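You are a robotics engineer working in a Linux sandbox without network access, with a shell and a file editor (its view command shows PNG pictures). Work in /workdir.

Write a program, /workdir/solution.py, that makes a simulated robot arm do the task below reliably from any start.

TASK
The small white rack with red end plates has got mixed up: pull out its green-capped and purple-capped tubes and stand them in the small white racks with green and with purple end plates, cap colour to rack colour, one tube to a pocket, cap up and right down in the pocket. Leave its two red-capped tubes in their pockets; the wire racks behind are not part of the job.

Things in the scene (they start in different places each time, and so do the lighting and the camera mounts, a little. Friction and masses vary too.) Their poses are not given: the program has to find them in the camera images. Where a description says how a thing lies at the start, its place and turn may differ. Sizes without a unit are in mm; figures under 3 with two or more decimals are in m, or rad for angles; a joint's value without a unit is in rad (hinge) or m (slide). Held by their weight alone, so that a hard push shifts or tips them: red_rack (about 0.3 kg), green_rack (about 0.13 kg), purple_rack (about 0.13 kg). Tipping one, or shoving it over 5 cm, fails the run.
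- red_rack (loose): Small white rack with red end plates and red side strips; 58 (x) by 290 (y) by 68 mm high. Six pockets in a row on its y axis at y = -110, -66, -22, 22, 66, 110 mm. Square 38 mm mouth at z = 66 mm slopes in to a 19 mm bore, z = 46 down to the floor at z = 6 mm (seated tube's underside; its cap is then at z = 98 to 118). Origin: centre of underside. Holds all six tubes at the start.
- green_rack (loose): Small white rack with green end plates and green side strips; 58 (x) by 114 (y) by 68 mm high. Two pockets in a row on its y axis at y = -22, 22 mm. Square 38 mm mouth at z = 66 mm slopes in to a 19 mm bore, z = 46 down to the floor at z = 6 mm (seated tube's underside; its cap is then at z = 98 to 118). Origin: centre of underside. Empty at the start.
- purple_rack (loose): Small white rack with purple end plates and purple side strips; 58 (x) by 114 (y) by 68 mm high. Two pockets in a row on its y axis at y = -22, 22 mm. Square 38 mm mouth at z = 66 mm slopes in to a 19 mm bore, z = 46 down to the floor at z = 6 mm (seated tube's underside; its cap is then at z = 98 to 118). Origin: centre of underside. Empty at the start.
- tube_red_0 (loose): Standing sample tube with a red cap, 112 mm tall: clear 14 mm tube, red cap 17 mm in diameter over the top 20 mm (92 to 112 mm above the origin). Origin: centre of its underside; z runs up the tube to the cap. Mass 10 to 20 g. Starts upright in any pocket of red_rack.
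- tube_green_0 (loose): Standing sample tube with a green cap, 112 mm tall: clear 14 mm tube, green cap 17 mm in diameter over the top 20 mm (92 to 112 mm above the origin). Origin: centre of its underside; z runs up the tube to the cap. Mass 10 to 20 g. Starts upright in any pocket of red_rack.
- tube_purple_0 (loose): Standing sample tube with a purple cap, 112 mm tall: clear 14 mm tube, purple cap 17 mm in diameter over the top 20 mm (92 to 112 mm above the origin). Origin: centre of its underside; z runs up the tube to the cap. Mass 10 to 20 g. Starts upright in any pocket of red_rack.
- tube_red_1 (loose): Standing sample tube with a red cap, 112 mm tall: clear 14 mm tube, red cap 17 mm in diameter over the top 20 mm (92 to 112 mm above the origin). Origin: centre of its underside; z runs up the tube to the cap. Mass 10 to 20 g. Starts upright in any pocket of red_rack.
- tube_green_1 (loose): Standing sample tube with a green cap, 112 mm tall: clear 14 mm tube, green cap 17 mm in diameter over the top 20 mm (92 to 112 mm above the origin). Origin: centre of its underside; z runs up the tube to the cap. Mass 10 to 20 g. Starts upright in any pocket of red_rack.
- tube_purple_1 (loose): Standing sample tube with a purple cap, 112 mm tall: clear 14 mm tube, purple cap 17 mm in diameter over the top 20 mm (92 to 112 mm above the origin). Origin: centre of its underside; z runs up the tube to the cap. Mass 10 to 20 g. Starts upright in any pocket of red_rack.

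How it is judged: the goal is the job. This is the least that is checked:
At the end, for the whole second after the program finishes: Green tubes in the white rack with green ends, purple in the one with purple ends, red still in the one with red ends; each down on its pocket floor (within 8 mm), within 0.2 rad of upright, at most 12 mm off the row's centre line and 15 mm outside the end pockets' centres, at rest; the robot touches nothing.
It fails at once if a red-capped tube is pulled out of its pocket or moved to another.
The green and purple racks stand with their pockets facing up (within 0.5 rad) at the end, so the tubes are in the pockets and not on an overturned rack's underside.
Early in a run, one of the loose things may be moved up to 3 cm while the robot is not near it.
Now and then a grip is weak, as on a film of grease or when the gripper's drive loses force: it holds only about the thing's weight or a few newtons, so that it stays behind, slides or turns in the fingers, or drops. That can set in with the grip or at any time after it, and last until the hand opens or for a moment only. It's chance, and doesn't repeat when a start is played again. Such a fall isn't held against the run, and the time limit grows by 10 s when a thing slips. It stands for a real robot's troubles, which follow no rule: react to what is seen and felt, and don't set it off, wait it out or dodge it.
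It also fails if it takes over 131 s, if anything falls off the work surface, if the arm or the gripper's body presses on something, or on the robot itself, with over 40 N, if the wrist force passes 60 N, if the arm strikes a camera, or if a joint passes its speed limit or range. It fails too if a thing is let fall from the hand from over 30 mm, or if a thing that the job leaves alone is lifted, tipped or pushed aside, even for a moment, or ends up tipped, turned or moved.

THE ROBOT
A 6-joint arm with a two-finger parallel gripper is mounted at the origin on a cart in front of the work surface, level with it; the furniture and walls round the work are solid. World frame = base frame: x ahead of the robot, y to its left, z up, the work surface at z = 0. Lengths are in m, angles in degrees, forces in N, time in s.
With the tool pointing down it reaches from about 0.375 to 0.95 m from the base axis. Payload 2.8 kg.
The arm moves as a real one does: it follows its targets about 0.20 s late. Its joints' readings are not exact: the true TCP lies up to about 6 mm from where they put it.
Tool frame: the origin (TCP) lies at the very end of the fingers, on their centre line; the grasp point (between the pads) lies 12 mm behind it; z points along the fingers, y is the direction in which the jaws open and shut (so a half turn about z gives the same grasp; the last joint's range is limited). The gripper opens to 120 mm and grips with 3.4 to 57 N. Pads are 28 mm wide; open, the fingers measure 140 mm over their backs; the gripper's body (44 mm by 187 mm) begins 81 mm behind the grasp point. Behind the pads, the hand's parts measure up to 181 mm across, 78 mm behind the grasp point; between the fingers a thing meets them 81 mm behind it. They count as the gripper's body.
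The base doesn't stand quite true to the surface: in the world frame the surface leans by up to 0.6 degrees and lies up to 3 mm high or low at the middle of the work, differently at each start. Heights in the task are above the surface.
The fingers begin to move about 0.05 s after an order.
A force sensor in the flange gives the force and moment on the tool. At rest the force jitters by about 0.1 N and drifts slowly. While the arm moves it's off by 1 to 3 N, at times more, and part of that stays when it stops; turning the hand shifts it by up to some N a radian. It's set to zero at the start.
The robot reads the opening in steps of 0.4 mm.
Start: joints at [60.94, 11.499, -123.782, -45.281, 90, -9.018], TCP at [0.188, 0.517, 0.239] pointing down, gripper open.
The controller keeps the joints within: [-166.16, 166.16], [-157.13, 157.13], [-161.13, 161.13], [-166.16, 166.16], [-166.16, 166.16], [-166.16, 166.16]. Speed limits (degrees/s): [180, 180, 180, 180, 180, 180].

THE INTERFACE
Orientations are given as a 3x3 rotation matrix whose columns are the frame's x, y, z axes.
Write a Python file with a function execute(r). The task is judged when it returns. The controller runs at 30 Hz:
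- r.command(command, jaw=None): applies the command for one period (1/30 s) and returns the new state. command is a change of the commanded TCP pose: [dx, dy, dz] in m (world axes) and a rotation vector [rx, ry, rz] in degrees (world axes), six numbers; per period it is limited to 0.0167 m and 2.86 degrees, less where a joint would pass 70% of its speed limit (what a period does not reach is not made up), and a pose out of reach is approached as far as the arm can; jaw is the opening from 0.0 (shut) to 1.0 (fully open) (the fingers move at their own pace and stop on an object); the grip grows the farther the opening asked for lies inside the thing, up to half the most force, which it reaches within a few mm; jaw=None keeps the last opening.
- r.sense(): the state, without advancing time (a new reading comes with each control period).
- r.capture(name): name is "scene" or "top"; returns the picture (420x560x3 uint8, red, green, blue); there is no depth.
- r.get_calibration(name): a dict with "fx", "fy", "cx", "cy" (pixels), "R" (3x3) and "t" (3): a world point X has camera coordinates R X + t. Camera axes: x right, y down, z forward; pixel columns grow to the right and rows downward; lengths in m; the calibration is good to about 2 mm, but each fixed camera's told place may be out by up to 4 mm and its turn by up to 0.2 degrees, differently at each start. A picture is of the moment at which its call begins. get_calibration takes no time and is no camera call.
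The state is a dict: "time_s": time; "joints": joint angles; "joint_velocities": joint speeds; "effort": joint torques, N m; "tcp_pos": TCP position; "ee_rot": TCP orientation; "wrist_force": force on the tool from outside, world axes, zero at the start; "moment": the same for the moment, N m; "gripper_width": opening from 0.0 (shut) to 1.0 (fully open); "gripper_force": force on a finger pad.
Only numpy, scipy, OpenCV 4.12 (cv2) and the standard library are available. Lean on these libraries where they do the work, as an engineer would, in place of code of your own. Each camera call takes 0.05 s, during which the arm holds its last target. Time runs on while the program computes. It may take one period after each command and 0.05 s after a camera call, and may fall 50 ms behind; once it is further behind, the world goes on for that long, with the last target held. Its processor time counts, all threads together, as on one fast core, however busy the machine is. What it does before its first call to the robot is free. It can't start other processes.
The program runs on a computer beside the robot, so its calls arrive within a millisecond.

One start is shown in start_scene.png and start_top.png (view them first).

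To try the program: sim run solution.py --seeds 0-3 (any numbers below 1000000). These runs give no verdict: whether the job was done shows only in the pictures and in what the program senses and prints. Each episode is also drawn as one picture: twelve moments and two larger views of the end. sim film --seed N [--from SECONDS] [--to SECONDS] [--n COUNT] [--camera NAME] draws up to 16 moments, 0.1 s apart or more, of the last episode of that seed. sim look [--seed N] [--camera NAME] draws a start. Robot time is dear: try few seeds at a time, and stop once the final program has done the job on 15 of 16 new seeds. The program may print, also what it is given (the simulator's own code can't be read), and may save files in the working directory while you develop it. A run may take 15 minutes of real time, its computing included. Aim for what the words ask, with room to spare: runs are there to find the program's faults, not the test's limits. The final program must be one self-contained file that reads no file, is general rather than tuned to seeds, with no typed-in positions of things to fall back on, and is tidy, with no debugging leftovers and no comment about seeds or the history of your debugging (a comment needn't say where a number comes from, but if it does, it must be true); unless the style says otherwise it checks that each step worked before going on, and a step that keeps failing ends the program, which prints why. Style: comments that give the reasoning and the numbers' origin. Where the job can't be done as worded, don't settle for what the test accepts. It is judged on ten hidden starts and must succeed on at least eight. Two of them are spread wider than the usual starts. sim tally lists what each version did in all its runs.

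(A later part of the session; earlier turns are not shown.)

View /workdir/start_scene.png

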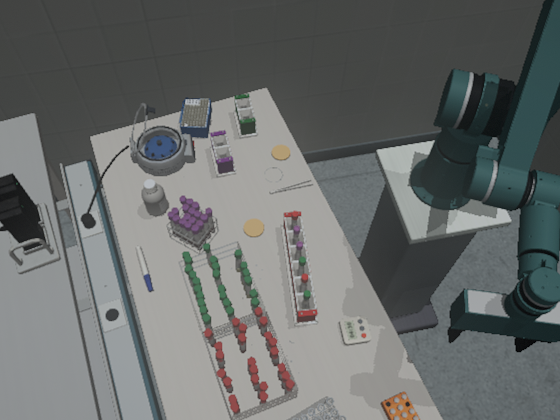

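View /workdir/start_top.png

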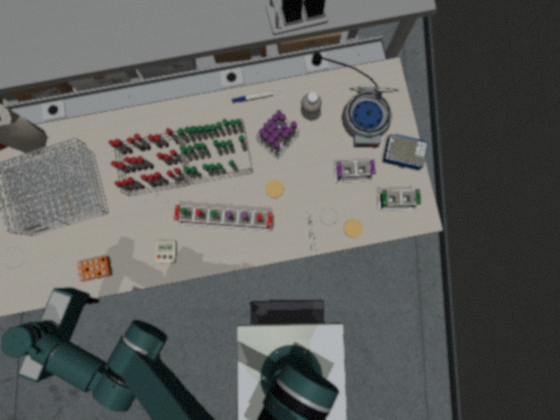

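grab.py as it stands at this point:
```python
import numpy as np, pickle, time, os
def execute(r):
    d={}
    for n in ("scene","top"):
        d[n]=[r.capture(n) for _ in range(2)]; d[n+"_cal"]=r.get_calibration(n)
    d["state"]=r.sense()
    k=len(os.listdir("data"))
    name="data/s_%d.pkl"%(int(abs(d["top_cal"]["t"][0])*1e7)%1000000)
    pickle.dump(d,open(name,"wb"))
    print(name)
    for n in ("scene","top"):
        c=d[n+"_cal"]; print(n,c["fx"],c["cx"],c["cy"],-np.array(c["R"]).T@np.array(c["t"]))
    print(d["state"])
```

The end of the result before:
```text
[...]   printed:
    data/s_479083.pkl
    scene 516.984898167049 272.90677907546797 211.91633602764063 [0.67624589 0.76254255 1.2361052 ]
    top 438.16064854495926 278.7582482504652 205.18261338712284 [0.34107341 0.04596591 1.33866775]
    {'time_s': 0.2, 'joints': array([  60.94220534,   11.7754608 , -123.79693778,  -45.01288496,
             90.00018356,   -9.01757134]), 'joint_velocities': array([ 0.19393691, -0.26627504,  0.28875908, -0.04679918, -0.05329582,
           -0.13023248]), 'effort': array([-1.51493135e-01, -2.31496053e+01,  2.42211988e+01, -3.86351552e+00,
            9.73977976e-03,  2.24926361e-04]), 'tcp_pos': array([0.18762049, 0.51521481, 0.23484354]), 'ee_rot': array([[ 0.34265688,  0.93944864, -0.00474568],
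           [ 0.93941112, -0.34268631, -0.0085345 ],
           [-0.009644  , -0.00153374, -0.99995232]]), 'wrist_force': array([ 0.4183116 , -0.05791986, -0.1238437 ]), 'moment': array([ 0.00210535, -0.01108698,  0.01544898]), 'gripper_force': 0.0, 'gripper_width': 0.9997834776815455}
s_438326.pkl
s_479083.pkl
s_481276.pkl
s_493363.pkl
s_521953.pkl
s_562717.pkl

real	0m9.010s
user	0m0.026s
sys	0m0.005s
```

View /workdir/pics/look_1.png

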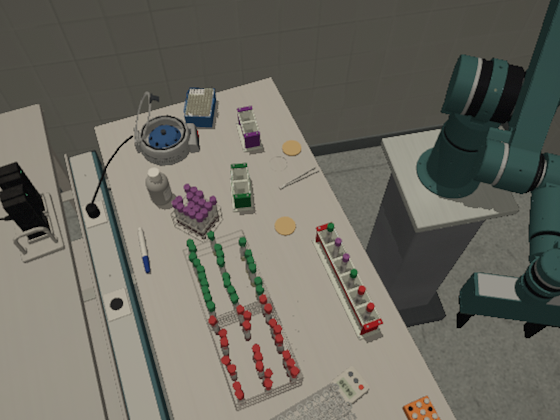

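```bash
cd /workdir; sim run grab.py --seeds 6-17 >> grab.log; python3 - <<'E'
import re,os
s=open('grab.log').read()
for seed,f in re.findall(r'seed (\d+):.*?(data/s_\d+.pkl)',s,re.S):
    if os.path.exists(f): os.rename(f,'data/%02d.pkl'%int(seed))
print(sorted(os.listdir('data')))
import pickle,cv2,numpy as np,glob
def ortho(im,c,z,x0=.3,x1=.85,y0=-.55,y1=.45,res=.0016):
    X,Y=np.meshgrid(np.arange(x1,x0,-res),np.arange(y1,y0,-res),indexing='ij')
    P=np.stack([X,Y,0*X+z],-1)@np.array(c['R']).T+c['t']
    return cv2.remap(im,(c['fx']*P[...,0]/P[...,2]+c['cx']).astype('f4'),(c['fy']*P[...,1]/P[...,2]+c['cy']).astype('f4'),cv2.INTER_CUBIC)
ims=[ortho(d['top'][0],d['top_cal'],.068)[...,::-1] for d in (pickle.load(open(f,'rb')) for f in sorted(glob.glob('data/*.pkl')))]
cv2.imwrite('/tmp/a.png',np.vstack([np.hstack(ims[i:i+3]) for i in range(0,18,3)]))
E
```

View /tmp/a.png

```text
['00.pkl', '01.pkl', '02.pkl', '03.pkl', '04.pkl', '06.pkl', '07.pkl', '08.pkl', '09.pkl', '10.pkl', '11.pkl', '12.pkl', '13.pkl', '14.pkl', '15.pkl', '16.pkl', '17.pkl', 's_481276.pkl']
```

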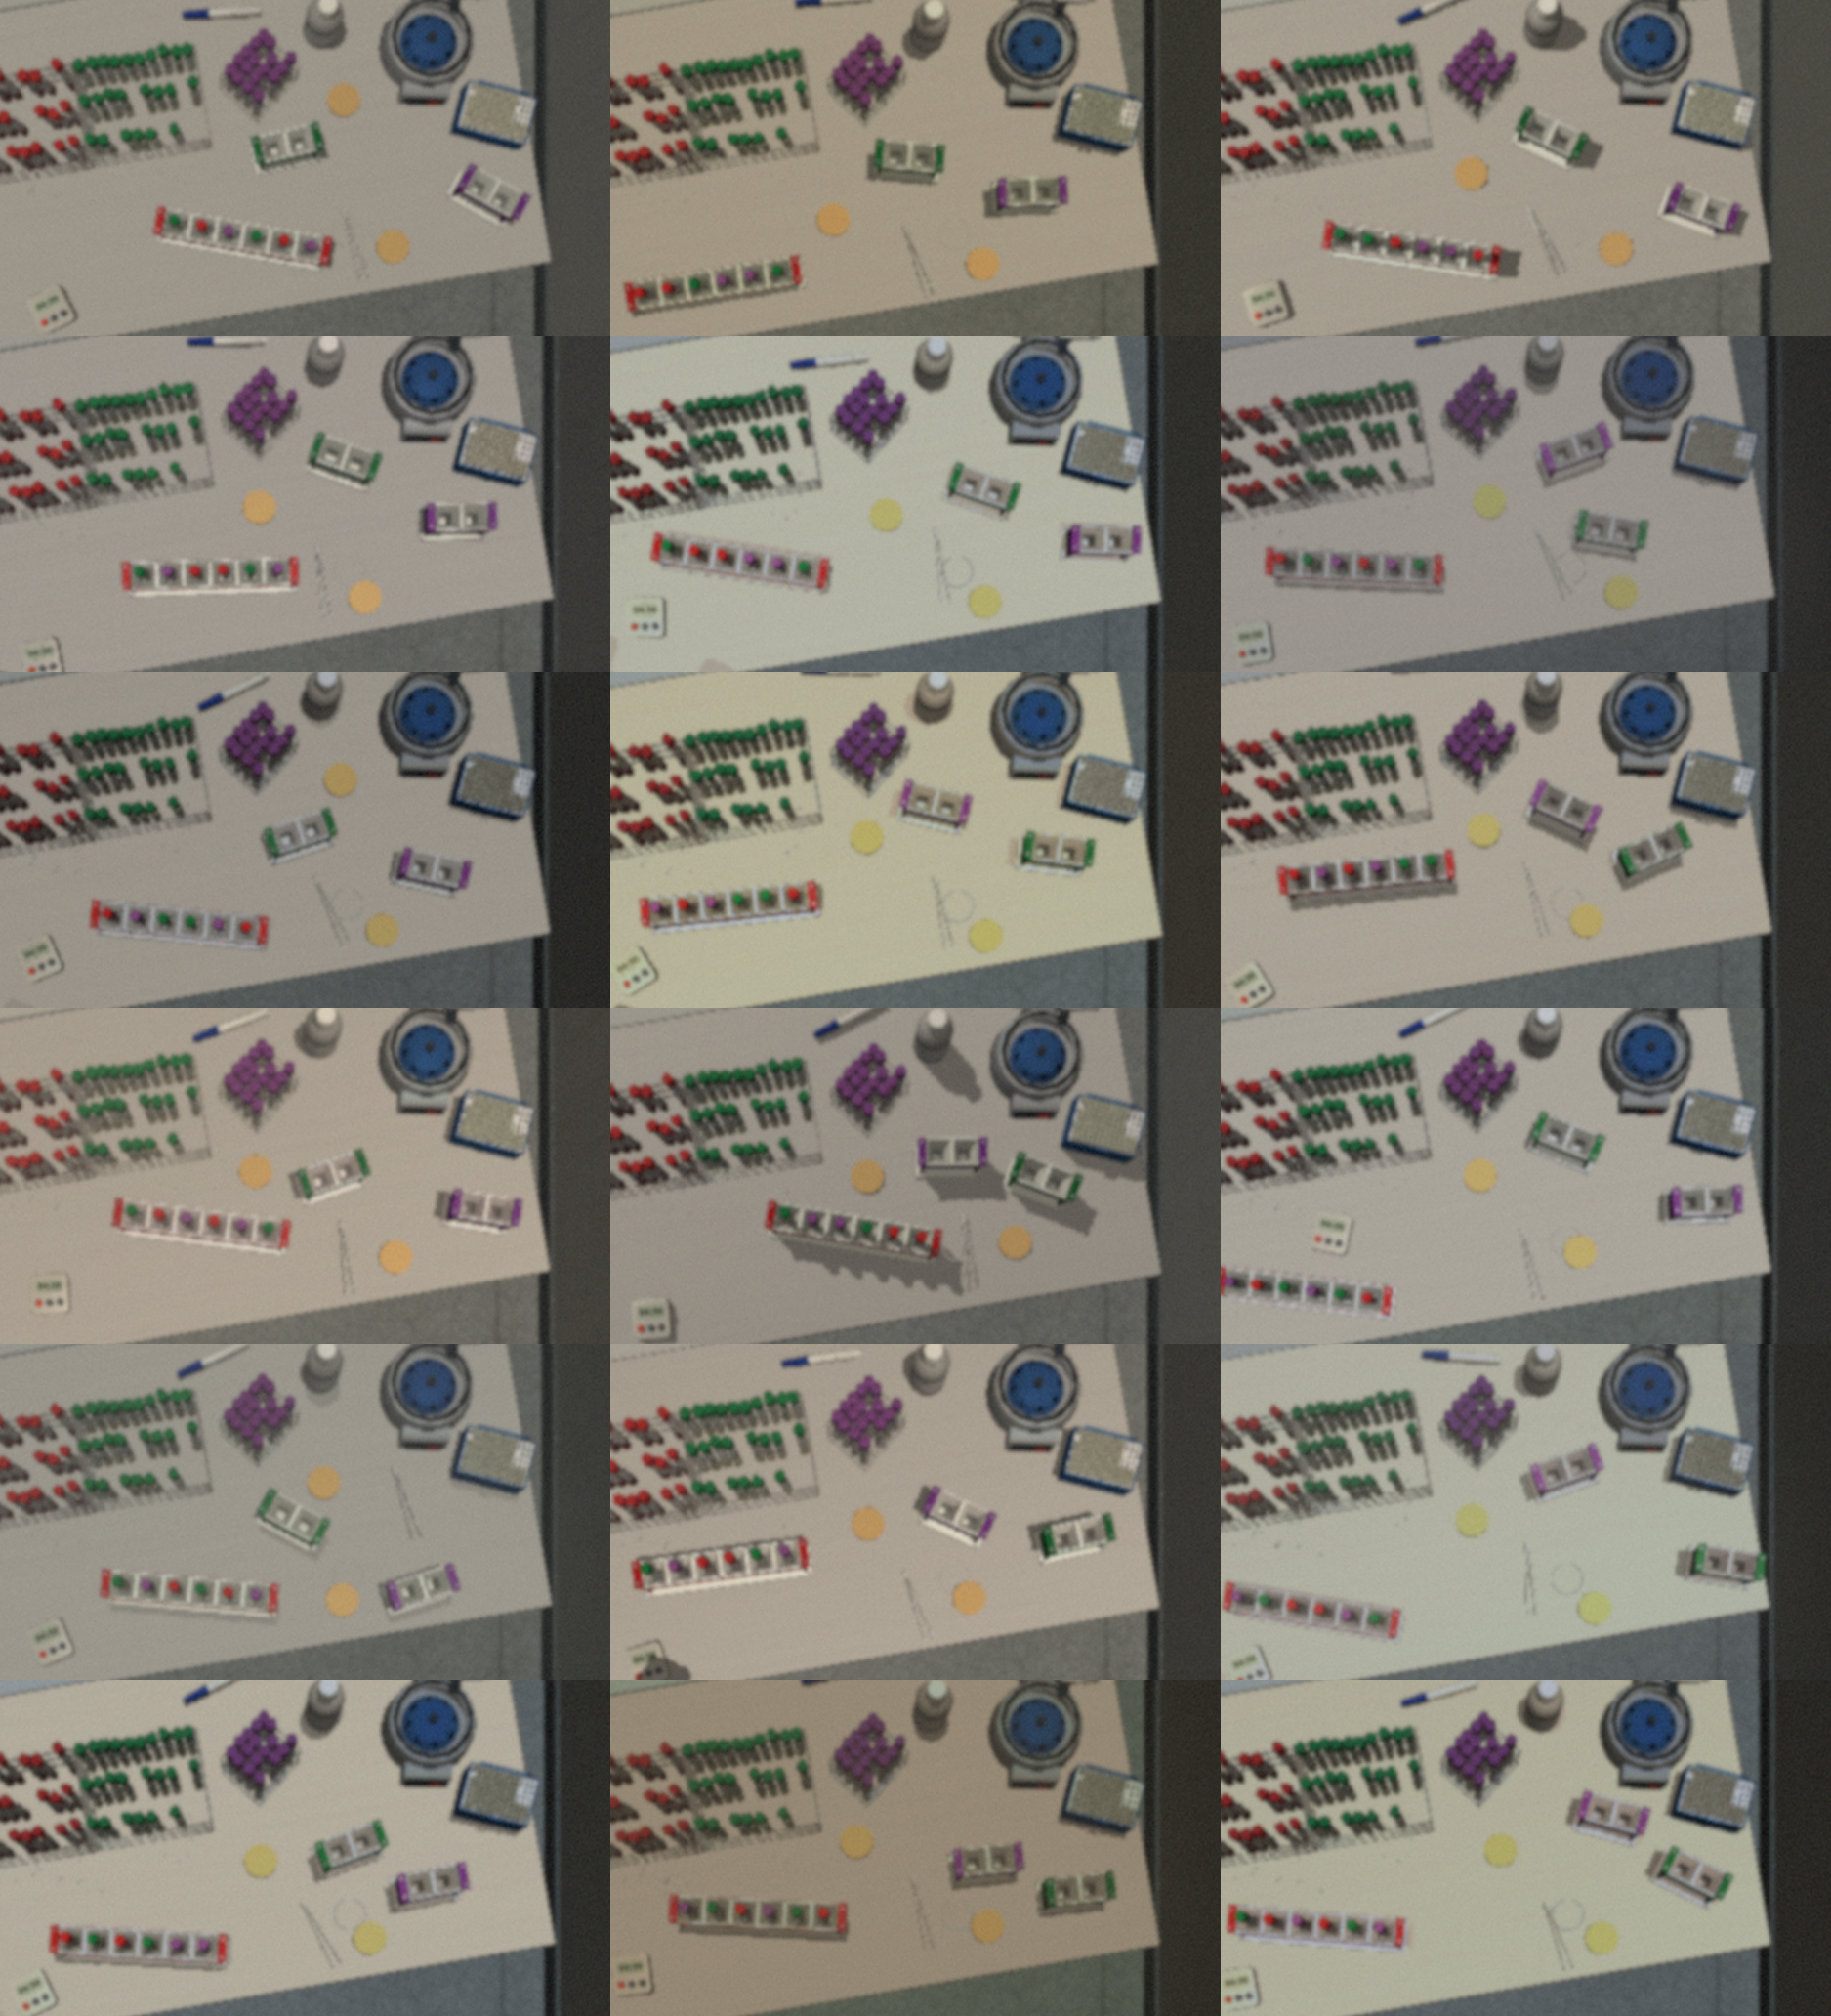

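```bash
cd /workdir; mv data/s_481276.pkl data/05.pkl; cat > v0.py <<'E'
import numpy as np, cv2
def project(c,P):
    Q=np.asarray(P)@np.array(c['R']).T+c['t']
    return np.stack([c['fx']*Q[...,0]/Q[...,2]+c['cx'],c['fy']*Q[...,1]/Q[...,2]+c['cy']],-1)
def sample(im,uv,interp=cv2.INTER_LINEAR):
    uv=uv.astype('f4'); return cv2.remap(im,uv[...,0],uv[...,1],interp)
def grid(x0,x1,y0,y1,res,z):
    X,Y=np.meshgrid(np.arange(x0,x1,res),np.arange(y0,y1,res),indexing='ij'); return np.stack([X,Y,0*X+z],-1)
def balance(im,c):
    w=np.median(sample(im,project(c,grid(.42,.7,-.35,.4,.01,0))).reshape(-1,3),0)
    return im.astype('f4')/w.astype('f4')
def chroma(b):
    R,G,B=b[...,0],b[...,1],b[...,2]
    return dict(red=np.clip(R-np.maximum(G,B)-2*np.maximum(G-B-.05,0),0,None),green=np.clip(G-np.maximum(R,B*.9),0,None),purple=np.clip(np.minimum(R,B)-G,0,None))
def coarse(maps,cals,col,half):
    res=.003
    G=grid(.25,.9,-.65,.7,res,.068)
    ms=[np.clip(sample(m[col],project(c,G))/.15,0,1) for m,c in zip(maps,cals)]
    m=np.minimum(*[cv2.dilate(a,np.ones((3,3))) for a in ms])
    best=(-9,)
    n=int((half+.045)/res)
    u,v=np.meshgrid(np.arange(-n,n+1)*res,np.arange(-n,n+1)*res,indexing='ij')
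    for a in np.radians(np.arange(-90,90,3)):
        x=u*np.cos(a)+v*np.sin(a); y=-u*np.sin(a)+v*np.cos(a)
        p=((abs(x)<.022)&(abs(abs(y)-half)<.005))*1.
        q=((abs(x)<.04)&(abs(y)<half+.025)&~((abs(x)<.029)&(abs(abs(y)-half)<.012))&~((abs(x)<.015)&(abs(y)<half)))*1.
        s=cv2.filter2D(m,-1,(p/p.sum()-2*q/q.sum()).astype('f4'))
        i,j=np.unravel_index(s.argmax(),s.shape)
        if s[i,j]>best[0]: best=(s[i,j],G[i,j,0],G[i,j,1],a)
    return best
if __name__=="__main__":
    import pickle,glob,time
    out={};acc={}
    for f in sorted(glob.glob('data/*.pkl')):
        d=pickle.load(open(f,'rb')); cals=[d['scene_cal'],d['top_cal']]
        bs=[balance(np.mean(d[n],0).astype('f4'),c) for n,c in zip(('scene','top'),cals)]
        maps=[chroma(b) for b in bs]; t=time.time()
        res={c:coarse(maps,cals,c,h) for c,h in (('red',.138),('green',.05),('purple',.05))}
        out[f]=res
        print(f,*[np.round(v,3) for v in res.values()],round(time.time()-t,2))
    pickle.dump(out,open('coarse.pkl','wb'))
E
python3 v0.py
```

```text
data/00.pkl [ 0.782  0.46   0.055 -0.157] [ 0.83   0.613 -0.02   0.209] [ 0.928  0.532 -0.356 -0.471] 0.62
data/01.pkl [0.847 0.394 0.28  0.209] [ 0.823  0.598 -0.038 -0.052] [ 0.952  0.541 -0.242  0.052] 0.61
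data/02.pkl [ 0.94   0.445  0.142 -0.157] [ 0.784  0.631 -0.086 -0.471] [ 0.88   0.511 -0.335 -0.314] 0.62
data/03.pkl [0.883 0.463 0.109 0.052] [ 0.801  0.655 -0.113 -0.314] [ 0.961  0.556 -0.305  0.   ] 0.63
data/04.pkl [ 0.762  0.487  0.238 -0.157] [ 0.894  0.607 -0.164 -0.314] [ 0.902  0.52  -0.365  0.   ] 0.62
data/05.pkl [ 0.885  0.451  0.292 -0.052] [ 0.893  0.538 -0.332 -0.471] [ 0.887  0.637 -0.194 -0.262] 0.61
data/06.pkl [ 0.869  0.478  0.232 -0.052] [ 0.84   0.538 -0.191 -0.157] [ 0.953  0.67  -0.131  0.367] 0.61
data/07.pkl [ 0.952  0.439  0.157 -0.105] [ 0.815  0.586 -0.041  0.314] [ 0.982  0.526 -0.26  -0.209] 0.61
data/08.pkl [0.945 0.475 0.259 0.105] [ 0.851  0.562 -0.284 -0.105] [ 0.941  0.64  -0.083 -0.209] 0.59
data/09.pkl [0.808 0.52  0.214 0.105] [ 0.809  0.562 -0.257  0.419] [ 0.937  0.628 -0.113 -0.471] 0.6
data/10.pkl [ 0.775  0.499  0.121 -0.157] [ 0.91   0.58  -0.095  0.314] [ 0.86   0.523 -0.344 -0.157] 0.59
data/11.pkl [ 0.903  0.493  0.052 -0.157] [ 0.733  0.574 -0.263 -0.367] [ 0.969  0.616 -0.11   0.   ] 0.59
data/12.pkl [ 0.954  0.388  0.316 -0.105] [ 0.775  0.64  -0.122 -0.419] [ 0.936  0.535 -0.347  0.   ] 0.59
data/13.pkl [ 0.818  0.442  0.142 -0.105] [ 0.794  0.565 -0.029 -0.471] [ 0.958  0.451 -0.242  0.314] 0.59
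data/14.pkl [0.926 0.493 0.268 0.157] [ 0.824  0.541 -0.317  0.209] [ 0.949  0.577 -0.122 -0.419] 0.59
data/15.pkl [ 0.792  0.418  0.304 -0.157] [ 0.881  0.493 -0.38  -0.157] [ 0.922  0.649 -0.116  0.314] 0.59
data/16.pkl [ 0.932  0.421  0.229 -0.052] [ 0.882  0.583 -0.122  0.367] [ 0.93   0.52  -0.254  0.209] 0.6
data/17.pkl [ 0.947  0.475  0.208 -0.052] [ 0.789  0.514 -0.32   0.105] [ 0.939  0.559 -0.17   0.105] 0.61
```

```bash
cd /workdir; cat > avg.py <<'E'
from v0 import *
import pickle
co=pickle.load(open('coarse.pkl','rb'))
rows=[]
for cam in ('top','scene'):
  row=[]
  for col,h in (('red',.17),('green',.08),('purple',.08)):
    ims=[]
    for f,res in co.items():
        d=pickle.load(open(f,'rb')); c=d[cam+'_cal']; b=balance(np.mean(d[cam],0).astype('f4'),c)
        _,x,y,a=res[col]
        L=grid(-.05,.05,-h,h,.0005,.068); Rz=np.array([[np.cos(a),-np.sin(a),0],[np.sin(a),np.cos(a),0],[0,0,1]])
        ims.append(sample(b,project(c,L@Rz.T+[x,y,0]),cv2.INTER_CUBIC))
    ref=np.mean(ims,0)
    for it in range(3):
        o=[]
        for im in ims:
            W=np.eye(2,3,dtype='f4')
            try: _,W=cv2.findTransformECC(chroma(ref)[col],chroma(im)[col],W,cv2.MOTION_EUCLIDEAN)
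            except Exception: continue
            o.append(cv2.warpAffine(im,W,im.shape[1::-1],flags=cv2.WARP_INVERSE_MAP|1,borderMode=cv2.BORDER_REPLICATE))
        ref=np.mean(o,0)
    row.append(ref)
    m=chroma(ref)[col]; p=m[70:130].mean(0); 
    def edges(p,h):
        t=p>p.max()*.5; return np.round(np.nonzero(np.diff(t*1))[0]*.5+.25-h*1000,1)
    print(cam,col,edges(p,h),edges(m[:,p.argmax()-4:p.argmax()+4].mean(1),.05),m.max())
  rows.append(np.hstack(row))
cv2.imwrite('/tmp/a.png',cv2.resize(np.clip(np.vstack(rows)[...,::-1]*190,0,255).astype('u1'),None,fx=1.4,fy=1.4))
E
python3 avg.py
```

View /tmp/a.png

```text
top red [-144.8 -132.2  130.2  143.2] [-22.8  20.8] 0.6881149
top green [-57.8 -44.2  41.8  55.8] [-23.2  21.2] 0.27394
top purple [-56.8 -44.8  42.8  56.2] [-21.8  20.8] 0.31730363
scene red [-142.2 -138.8 -138.2 -132.2  131.2  146.8] [-23.2  22.2] 0.7432959
scene green [-55.2 -41.2  43.8  59.8] [-20.8  23.8] 0.295718
scene purple [-54.8 -41.8  43.8  59.2] [-19.8  24.2] 0.35060865
```

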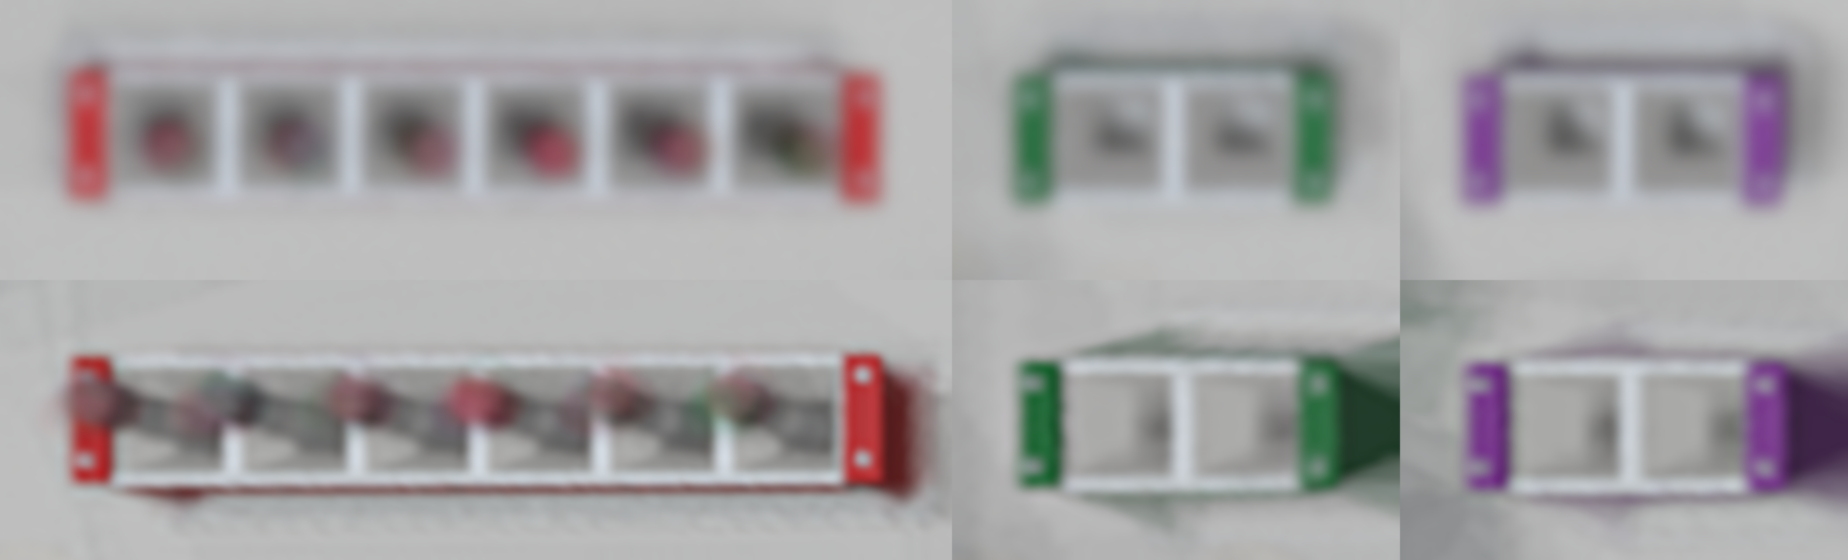

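```bash
cd /workdir; cat > exp1.py <<'E'
import numpy as np, pickle
from scipy.spatial.transform import Rotation as Ro
def execute(r):
    s=r.sense(); P=s['tcp_pos'].copy(); R=s['ee_rot'].copy(); log=[]; pics={}
    print(s)
    def step(p,Rn,jaw=None):
        nonlocal P,R,s
        s=r.command(list(p-P)+list(Ro.from_matrix(Rn@R.T).as_rotvec(degrees=True)),jaw); P=p.copy(); R=Rn
        log.append(dict(s,P=P,R=R))
    def move(p,Rn,v=.3,jaw=None,w=20):
        p=np.array(p,float); p0,R0=P,R; rv=Ro.from_matrix(Rn@R.T).as_rotvec()
        n=int(30*max(1.6*np.linalg.norm(p-p0)/v,1.6*np.linalg.norm(rv)/1.0,.3))
        for i in range(1,n+1):
            u=.5-.5*np.cos(np.pi*i/n); step(p0+u*(p-p0),Ro.from_rotvec(u*rv).as_matrix()@R0,jaw)
        for i in range(w): step(P,R,jaw)
        print(round(s['time_s'],1),np.round((s['tcp_pos']-P)*1000,1),np.round(Ro.from_matrix(s['ee_rot']@R.T).as_rotvec(degrees=True),2),np.round(s['wrist_force'],1),round(s['gripper_width']*120,1),round(s['gripper_force'],1),np.round(s['joints']))
    def snap(n): pics[n]=dict(scene=r.capture('scene'),top=r.capture('top'),s=s)
    def down(a): return np.array([[-np.sin(a),np.cos(a),0],[np.cos(a),np.sin(a),0],[0,0,-1]])
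    a=-.157; c=np.array([.46,.055,0]); ax=np.array([-np.sin(a),np.cos(a),0]); Z=np.array([0,0,1.])
    t=c+.110*ax
    snap('start')
    move(t+.24*Z,down(a),jaw=.35); snap('high')
    move(t+.14*Z,down(a)); snap('over')
    move(P,R,jaw=0); snap('shut')
    move(P,R,jaw=.35)
    move(t+.085*Z,down(a),v=.1); snap('down')
    move(P,R,jaw=0); snap('grip')
    move(t+.21*Z,down(a),v=.15); snap('lift')
    move([.532,-.356,.21],down(-.47)); snap('purple')
    move([.532,-.356,.17],down(-.47)); snap('purple2')
    move([.613,-.02,.17+.04],down(.2)); snap('green')
    g=np.array([.613,-.02,0])+.022*np.array([-np.sin(.2),np.cos(.2),0])
    move(g+.16*Z,down(.2)); snap('green2')
    move(g+.088*Z,down(.2),v=.05); snap('in')
    move(P,R,jaw=.35); snap('open')
    move(g+.25*Z,down(.2)); snap('up')
    move([.5,0,.25],Ro.from_rotvec([.6,0,0]).as_matrix()@down(0)); snap('tilt1')
    move([.5,0,.25],Ro.from_rotvec([0,-.6,0]).as_matrix()@down(1.57)); snap('tilt2')
    pickle.dump((log,pics,{n:r.get_calibration(n) for n in('scene','top')}),open('exp1.pkl','wb'))
E
sim run exp1.py --seeds 0
```

```text
seed 0: ran (32.23 s)
  peaks (forces smoothed over 0.04 s; joint_speed as a share of its limit): {'wrist_N': 52.9, 'joint_speed': 0.34}
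  printed:
    {'time_s': 0.0, 'joints': array([  60.93738443,   11.77962513, -123.79792109,  -45.01257787,
             89.99821405,   -9.02081045]), 'joint_velocities': array([ 0.1371084 , -0.04388573, -0.27055451, -0.01521948, -0.12110736,
           -0.01197371]), 'effort': array([-1.06904906e-01, -2.33495191e+01,  2.36232059e+01, -3.85955414e+00,
           -1.14232663e-03,  1.86363620e-03]), 'tcp_pos': array([0.18766285, 0.51518026, 0.2347953 ]), 'ee_rot': array([[ 0.34268234,  0.93943926, -0.00476259],
           [ 0.93940081, -0.34271208, -0.00863401],
           [-0.00974333, -0.00151526, -0.99995138]]), 'wrist_force': array([0., 0., 0.]), 'moment': array([-4.75420733e-05, -6.68932160e-04,  4.04644020e-04]), 'gripper_force': 0.0, 'gripper_width': 0.9997834776815455}
    3.2 [0.8 1.6 3.7] [ 0.54 -0.18  0.01] [-1.2  0.6 -0.7] 41.9 0.0 [   9.    5. -130.  -46.   91.  -72.]
    4.5 [1.3 1.6 4.2] [ 0.54 -0.22  0.01] [-1.1  0.3 -0.6] 41.9 0.0 [   9.   21. -136.  -67.   91.  -72.]
    5.5 [0.8 1.6 3.7] [ 0.54 -0.17  0.01] [-1.4  0.1 -0.3] 0.4 0.0 [   9.   21. -136.  -67.   91.  -72.]
    6.6 [0.8 1.5 3.7] [ 0.54 -0.17  0.  ] [-1.3  0.1  0.1] 41.9 0.0 [   9.   21. -136.  -67.   91.  -72.]
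    8.1 [1.  1.3 3.9] [ 0.54 -0.19 -0.03] [-0.5  0.7 -0.2] 41.9 0.0 [   9.   31. -136.  -78.   91.  -72.]
    9.2 [1.  1.3 3.8] [ 0.54 -0.18 -0.03] [-0.9  0.5  0.6] 16.4 28.5 [   9.   31. -136.  -78.   91.  -72.]
    11.3 [0.7 1.3 3.5] [ 0.56 -0.14 -0.03] [-2.1  0.1 -1. ] 16.4 28.5 [   9.   10. -132.  -52.   91.  -72.]
    14.8 [0.7 1.5 3.7] [ 0.44 -0.31  0.01] [-0.1  0.1 -0.6] 16.4 28.5 [ -42.   24. -110.  -44.   91. -105.]
    15.9 [1.  1.4 4.1] [ 0.45 -0.36  0.  ] [ 0.4  0.5 -0.1] 16.4 28.5 [ -42.   28. -112.  -50.   91. -105.]
    18.5 [0.9 1.4 4.3] [ 0.57 -0.05 -0.02] [-3.  -0.8  0.5] 16.4 28.5 [ -10.   21. -115.  -46.   91. -111.]
    19.6 [1.2 1.4 4.2] [ 0.58 -0.01  0.01] [-2.3  0.1  0.4] 16.4 28.5 [  -8.   27. -118.  -54.   91. -110.]
    22.6 [18.4 -1.1 22.3] [ 0.06 -3.05  0.03] [-5.5  1.7 47.3] 14.2 28.4 [  -8.   36. -118.  -67.   90. -110.]
    23.7 [-0.4  1.6  2.3] [ 0.57  0.19 -0.  ] [-3.4 -0.5  0.6] 41.9 0.0 [  -8.   37. -119.  -65.   91. -110.]
    25.3 [0.4 1.6 3. ] [ 0.57  0.1  -0.  ] [-3.3  0.1 -0.6] 41.9 0.0 [  -8.   17. -113.  -40.   91. -110.]
    27.1 [1.1 1.6 3.9] [ 0.54 -0.09 -0.03] [-1.5 -0.4  2.4] 41.9 0.0 [ -25.    5. -125.  -25.  121. -119.]
    30.8 [  7.  114.8   3.9] [ 1.32 -0.45 -8.94] [-4.3 -4.6 -1.9] 41.9 0.0 [   7.   26. -149. -119.   82. -166.]
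seed 0 drawn, picture: /workdir/pics/film_22_0.png
1 run
```

```bash
cd /workdir; cat > show1.py <<'E'
from v0 import *
import pickle
log,pics,cal=pickle.load(open('exp1.pkl','rb'))
rows=[]
for names in (['over','shut','down','grip','lift'],['purple','purple2','green2','in','open']):
  for cam in ('scene','top'):
    row=[]
    for n in names:
        p=pics[n]; u,v=project(cal[cam],p['s']['tcp_pos']); 
        im=cv2.getRectSubPix(p[cam],(91,91),(round(u),round(v)))
        im=cv2.resize(im,None,fx=4,fy=4,interpolation=cv2.INTER_CUBIC)
        cv2.circle(im,(int(182+4*(u-round(u))),int(182+4*(v-round(v)))),2,(255,255,0),-1); cv2.putText(im,n,(5,20),0,.7,(255,255,0),2)
        row.append(im)
    rows.append(np.hstack(row))
cv2.imwrite('/tmp/a.png',np.vstack(rows)[...,::-1])
cv2.imwrite('/tmp/b.png',np.vstack([np.hstack([pics[n][c] for n in ('lift','purple','tilt1')]) for c in ('scene','top')])[...,::-1])
for l in log:
    if 19.5<l['time_s']<23.8 or 1.4<l['time_s']<3.2: print(round(l['time_s'],2),np.round(l['P']*1000,1),np.round(l['tcp_pos']*1000,1),np.round(l['wrist_force'],1),np.round(l['moment'],2),round(l['gripper_width']*120,1))
E
python3 show1.py | awk 'NR%2==0'
```

View /tmp/a.png

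View /tmp/b.png

```text
1.47 [363.8 301.4 238. ] [330.  347.1 241.9] [-1.1  0.8 -0.3] [ 0.02  0.06 -0.  ] 41.9
1.53 [376.  286.6 238.2] [342.6 331.8 242.2] [-2.3  1.1 -0.7] [ 0.    0.07 -0.  ] 41.9
1.6 [387.8 272.2 238.4] [355.  316.8 242.5] [-0.9  1.8 -0.5] [ 0.02  0.03 -0.01] 41.9
1.67 [399.3 258.3 238.6] [367.3 301.9 242.8] [-0.8  0.5 -0.1] [0.03 0.07 0.  ] 41.9
1.73 [410.2 245.  238.8] [379.2 287.2 243. ] [ 0.3  1.3 -0.2] [ 0.01 -0.   -0.01] 41.9
1.8 [420.6 232.4 239. ] [389.7 272.4 242.8] [-1.4  0.4 -0.6] [-0.02  0.04  0.  ] 41.9
1.87 [430.2 220.7 239.2] [399.7 258.1 243. ] [-1.   0.7 -0.8] [ 0.01  0.06 -0.  ] 41.9
1.93 [439.2 209.8 239.3] [410.1 245.  244. ] [-0.5  0.8  0.6] [0.01 0.06 0.01] 41.9
2.0 [447.3 200.  239.5] [420.6 232.8 244.8] [-1.6  0.4 -0.3] [ 0.01  0.06 -0.  ] 41.9
2.07 [454.5 191.2 239.6] [430.3 221.2 245.3] [-1.3 -0.4 -1. ] [-0.03  0.06  0.01] 41.9
2.13 [460.8 183.5 239.7] [439.3 210.6 245.7] [-1.2  0.9  0. ] [ 0.01  0.04 -0.01] 41.9
2.2 [466.2 177.  239.8] [447.4 201.  246.1] [-2.6  0.8 -0.3] [ 0.02  0.07 -0.  ] 41.9
2.27 [470.5 171.8 239.9] [454.7 192.3 246.4] [-1.7  0.6  0.7] [-0.    0.06  0.01] 41.9
2.33 [473.8 167.8 239.9] [460.6 184.8 246.4] [-0.8  1.3 -0.7] [-0.01  0.04 -0.  ] 41.9
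2.4 [476.  165.2 240. ] [465.7 178.6 246.3] [-1.4  0.6 -0.7] [-0.01  0.05 -0.01] 41.9
2.47 [477.1 163.8 240. ] [470.  173.7 245.8] [-1.   0.6 -0.1] [-0.    0.04 -0.  ] 41.9
2.53 [477.2 163.6 240. ] [473.3 170.1 245.3] [-2.6  0.3  0.5] [ 0.01  0.07 -0.  ] 41.9
2.6 [477.2 163.6 240. ] [475.4 167.7 244.7] [-1.2  0.2 -0.4] [-0.02  0.04 -0.  ] 41.9
2.67 [477.2 163.6 240. ] [476.5 166.5 244.3] [-1.3  0.6 -0.3] [0.01 0.05 0.  ] 41.9
2.73 [477.2 163.6 240. ] [477.1 165.9 244.1] [-1.5  0.4 -0.8] [-0.01  0.06  0.01] 41.9
2.8 [477.2 163.6 240. ] [477.5 165.6 244. ] [-1.3  0.4 -0.4] [0.   0.07 0.  ] 41.9
2.87 [477.2 163.6 240. ] [477.6 165.5 243.9] [-1.9  0.2 -0.1] [-0.    0.06  0.01] 41.9
2.93 [477.2 163.6 240. ] [477.8 165.4 243.8] [-1.1  0.5 -0.3] [0.01 0.06 0.  ] 41.9
3.0 [477.2 163.6 240. ] [477.8 165.4 243.8] [-1.2  0.2 -0.2] [-0.    0.06 -0.  ] 41.9
3.07 [477.2 163.6 240. ] [477.9 165.3 243.8] [-1.   0.6 -0.2] [0.01 0.04 0.01] 41.9
3.13 [477.2 163.6 240. ] [477.9 165.2 243.7] [-1.1  0.7 -0.6] [-0.    0.04 -0.01] 41.9
19.53 [608.6   1.6 160. ] [609.9   3.  164.3] [-2.6  0.2  0. ] [-0.    0.09 -0.  ] 16.4
19.7 [608.6   1.6 160. ] [609.6   3.1 164. ] [-2.4  0.3  0.1] [0.01 0.1  0.  ] 16.4
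19.77 [608.6   1.6 159.7] [609.6   3.1 163.9] [-2.3  0.4  0.6] [ 0.01  0.11 -0.01] 16.4
19.83 [608.6   1.6 159.1] [609.6   3.1 163.8] [-2.5  0.4  0.5] [-0.01  0.11  0.01] 16.4
19.9 [608.6   1.6 158.2] [609.6   3.1 163.6] [-2.8  0.3  0.5] [ 0.   0.1 -0. ] 16.4
19.97 [608.6   1.6 157. ] [609.6   3.1 163.2] [-2.6  0.   0.8] [0.   0.12 0.  ] 16.4
20.03 [608.6   1.6 155.6] [609.6   3.1 162.5] [-2.8  0.3  0.4] [ 0.01  0.11 -0.01] 16.4
20.1 [608.6   1.6 153.9] [609.5   3.2 161.5] [-2.8  0.1  0.4] [0.02 0.12 0.01] 16.4
20.17 [608.6   1.6 151.9] [609.5   3.2 160.3] [-2.8 -0.1  0.5] [ 0.    0.12 -0.  ] 16.4
20.23 [608.6   1.6 149.7] [609.5   3.2 158.8] [-3.2 -0.5 -0.3] [-0.02  0.12 -0.  ] 16.4
20.3 [608.6   1.6 147.3] [609.5   3.2 157. ] [-3.   0.2  0.7] [0.01 0.12 0.  ] 16.4
20.37 [608.6   1.6 144.8] [609.5   3.1 155.1] [-3.4 -1.1  0.8] [-0.04  0.13  0.01] 16.4
20.43 [608.6   1.6 142. ] [609.5   3.1 152.8] [-2.1 -0.2 -0. ] [-0.01  0.07  0.01] 16.4
20.5 [608.6   1.6 139.1] [609.5   3.2 150.5] [-2.7 -0.1 -0. ] [-0.    0.1   0.01] 16.4
20.57 [608.6   1.6 136.1] [609.5   3.1 147.8] [-2.9  0.3  0.1] [0.01 0.1  0.  ] 16.4
20.63 [608.6   1.6 132.9] [610.7   2.9 146.4] [-3.8 -0.7  3.8] [-0.06  0.35  0.01] 16.4
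20.7 [608.6   1.6 129.7] [612.9   2.4 146.2] [-7.6  0.8 17.4] [-0.03  1.45 -0.03] 16.4
20.77 [608.6   1.6 126.5] [615.6   2.6 145.9] [-4.9  2.4 21.2] [0.21 0.35 0.01] 16.4
20.83 [608.6   1.6 123.2] [617.9   1.9 145.7] [-7.9  0.3 31.3] [-0.02  1.21 -0.01] 16.4
20.9 [608.6   1.6 119.9] [620.5   1.5 145.3] [-7.5  1.  35.4] [-0.06  1.1  -0.01] 16.8
20.97 [608.6   1.6 116.7] [622.8   1.  144.7] [-5.  -0.4 39.5] [-0.2   0.44  0.  ] 17.2
21.03 [608.6   1.6 113.5] [6.251e+02 6.000e-01 1.441e+02] [-6.3  1.1 48.8] [-0.17  0.75 -0.02] 17.6
21.1 [608.6   1.6 110.4] [6.273e+02 1.000e-01 1.435e+02] [-6.3  0.6 55.1] [-0.27  0.78 -0.02] 17.9
21.17 [608.6   1.6 107.4] [ 6.251e+02 -4.000e-01  1.382e+02] [-8.7 -0.6 46.6] [-0.58  1.55 -0.03] 17.9
21.23 [608.6   1.6 104.6] [625.4  -0.8 135.4] [-7.9 -1.9 46.5] [-0.66  1.68 -0.01] 17.6
21.3 [608.6   1.6 101.9] [ 6.263e+02 -1.000e-01  1.323e+02] [-7.3  1.1 52.1] [-0.32  0.24 -0.02] 16.1
21.37 [608.6   1.6  99.4] [ 6.272e+02 -2.000e-01  1.305e+02] [-4.6 -0.1 42.3] [-0.28  0.11 -0.  ] 16.1
21.43 [608.6   1.6  97.1] [6.245e+02 6.000e-01 1.242e+02] [-4.8  1.9 38. ] [-0.02 -0.05  0.01] 15.7
21.5 [608.6   1.6  95.1] [6.254e+02 5.000e-01 1.224e+02] [-4.6  1.  42.5] [-0.05  0.08 -0.  ] 15.7
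21.57 [608.6   1.6  93.2] [6.251e+02 4.000e-01 1.197e+02] [-3.3  1.1 38. ] [-0.1  -0.09  0.01] 15.7
21.63 [608.6   1.6  91.7] [624.8   0.8 116.8] [-3.8  1.3 39.6] [ 0.05 -0.16  0.01] 15.7
21.7 [608.6   1.6  90.4] [6.263e+02 1.000e-01 1.167e+02] [-6.5  0.3 47.9] [-0.13  0.27 -0.  ] 15.7
21.77 [608.6   1.6  89.3] [6.256e+02 4.000e-01 1.142e+02] [-6.   1.9 47.5] [-0.05  0.3  -0.01] 15.3
21.83 [608.6   1.6  88.6] [6.253e+02 5.000e-01 1.122e+02] [-4.3  1.5 41.2] [ 0.04 -0.02  0.  ] 15.0
21.9 [608.6   1.6  88.1] [625.6   0.7 111.1] [-1.8 -0.1 37.8] [-0.02 -0.59  0.01] 15.0
21.97 [608.6   1.6  88. ] [626.2   0.7 110.5] [-3.6  1.9 42.6] [ 0.15 -0.4   0.03] 14.6
22.03 [608.6   1.6  88. ] [6.266e+02 5.000e-01 1.104e+02] [-4.   1.7 45.2] [ 0.07 -0.27  0.02] 14.2
22.1 [608.6   1.6  88. ] [6.269e+02 5.000e-01 1.103e+02] [-4.4  1.4 46.3] [ 0.05 -0.22  0.01] 14.2
22.17 [608.6   1.6  88. ] [6.270e+02 5.000e-01 1.103e+02] [-5.1  1.4 46.9] [ 0.05 -0.07  0.02] 14.2
22.23 [608.6   1.6  88. ] [6.270e+02 5.000e-01 1.103e+02] [-5.6  1.7 47.3] [0.09 0.01 0.02] 14.2
22.3 [608.6   1.6  88. ] [6.270e+02 5.000e-01 1.103e+02] [-5.5  1.8 47.3] [0.09 0.05 0.  ] 14.2
22.37 [608.6   1.6  88. ] [6.270e+02 5.000e-01 1.103e+02] [-5.4  2.1 47.7] [ 0.09  0.07 -0.  ] 14.2
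22.43 [608.6   1.6  88. ] [6.271e+02 5.000e-01 1.103e+02] [-5.3  1.9 47.7] [ 0.11  0.07 -0.01] 14.2
22.5 [608.6   1.6  88. ] [6.271e+02 5.000e-01 1.103e+02] [-5.4  1.8 47.4] [0.1  0.07 0.01] 14.2
22.57 [608.6   1.6  88. ] [6.271e+02 5.000e-01 1.103e+02] [-5.3  1.5 47.6] [0.1  0.08 0.01] 14.2
22.63 [608.6   1.6  88. ] [6.271e+02 5.000e-01 1.103e+02] [-5.5  1.7 47.3] [0.09 0.08 0.02] 14.2
22.8 [608.6   1.6  88. ] [6.252e+02 6.000e-01 1.084e+02] [2.8 0.2 8.4] [-0.02 -0.48 -0.01] 15.3
22.87 [608.6   1.6  88. ] [609.9   2.4  91.8] [-5.1  1.7 -5.4] [ 0.    0.45 -0.  ] 28.0
22.93 [608.6   1.6  88. ] [610.    2.8  91.8] [-3.2  1.8  0.1] [0.04 0.07 0.01] 38.5
23.0 [608.6   1.6  88. ] [610.    2.3  92. ] [-3.6 -1.1  1.3] [-0.08  0.12 -0.  ] 41.1
23.07 [608.6   1.6  88. ] [608.7   2.9  90.6] [-3.9 -0.1 -1.1] [0.01 0.17 0.01] 41.9
23.13 [608.6   1.6  88. ] [610.2   2.4  92.1] [-1.9 -0.   1.1] [-0.02  0.03 -0.01] 41.9
23.2 [608.6   1.6  88. ] [608.4   2.9  90.4] [-4.9  1.1 -0.7] [ 0.04  0.21 -0.02] 41.9
23.27 [608.6   1.6  88. ] [609.    2.7  91. ] [-3.3  0.1  0.1] [-0.    0.11 -0.  ] 41.9
23.33 [608.6   1.6  88. ] [608.8   3.   90.8] [-2.7  0.4 -0.1] [0.01 0.11 0.  ] 41.9
23.4 [608.6   1.6  88. ] [608.4   3.   90.5] [-3.   0.1 -0.3] [-0.02  0.12  0.01] 41.9
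23.47 [608.6   1.6  88. ] [608.7   3.   90.8] [-2.9  0.   0.3] [0.   0.11 0.01] 41.9
23.53 [608.6   1.6  88. ] [608.4   3.1  90.4] [-3.2  0.3 -0.2] [-0.01  0.13  0.01] 41.9
23.6 [608.6   1.6  88. ] [608.7   3.1  90.7] [-2.3 -0.4 -0. ] [-0.04  0.08  0.02] 41.9
23.67 [608.6   1.6  88. ] [608.5   3.2  90.5] [-3.4 -0.6 -0.1] [-0.03  0.11  0.02] 41.9
```

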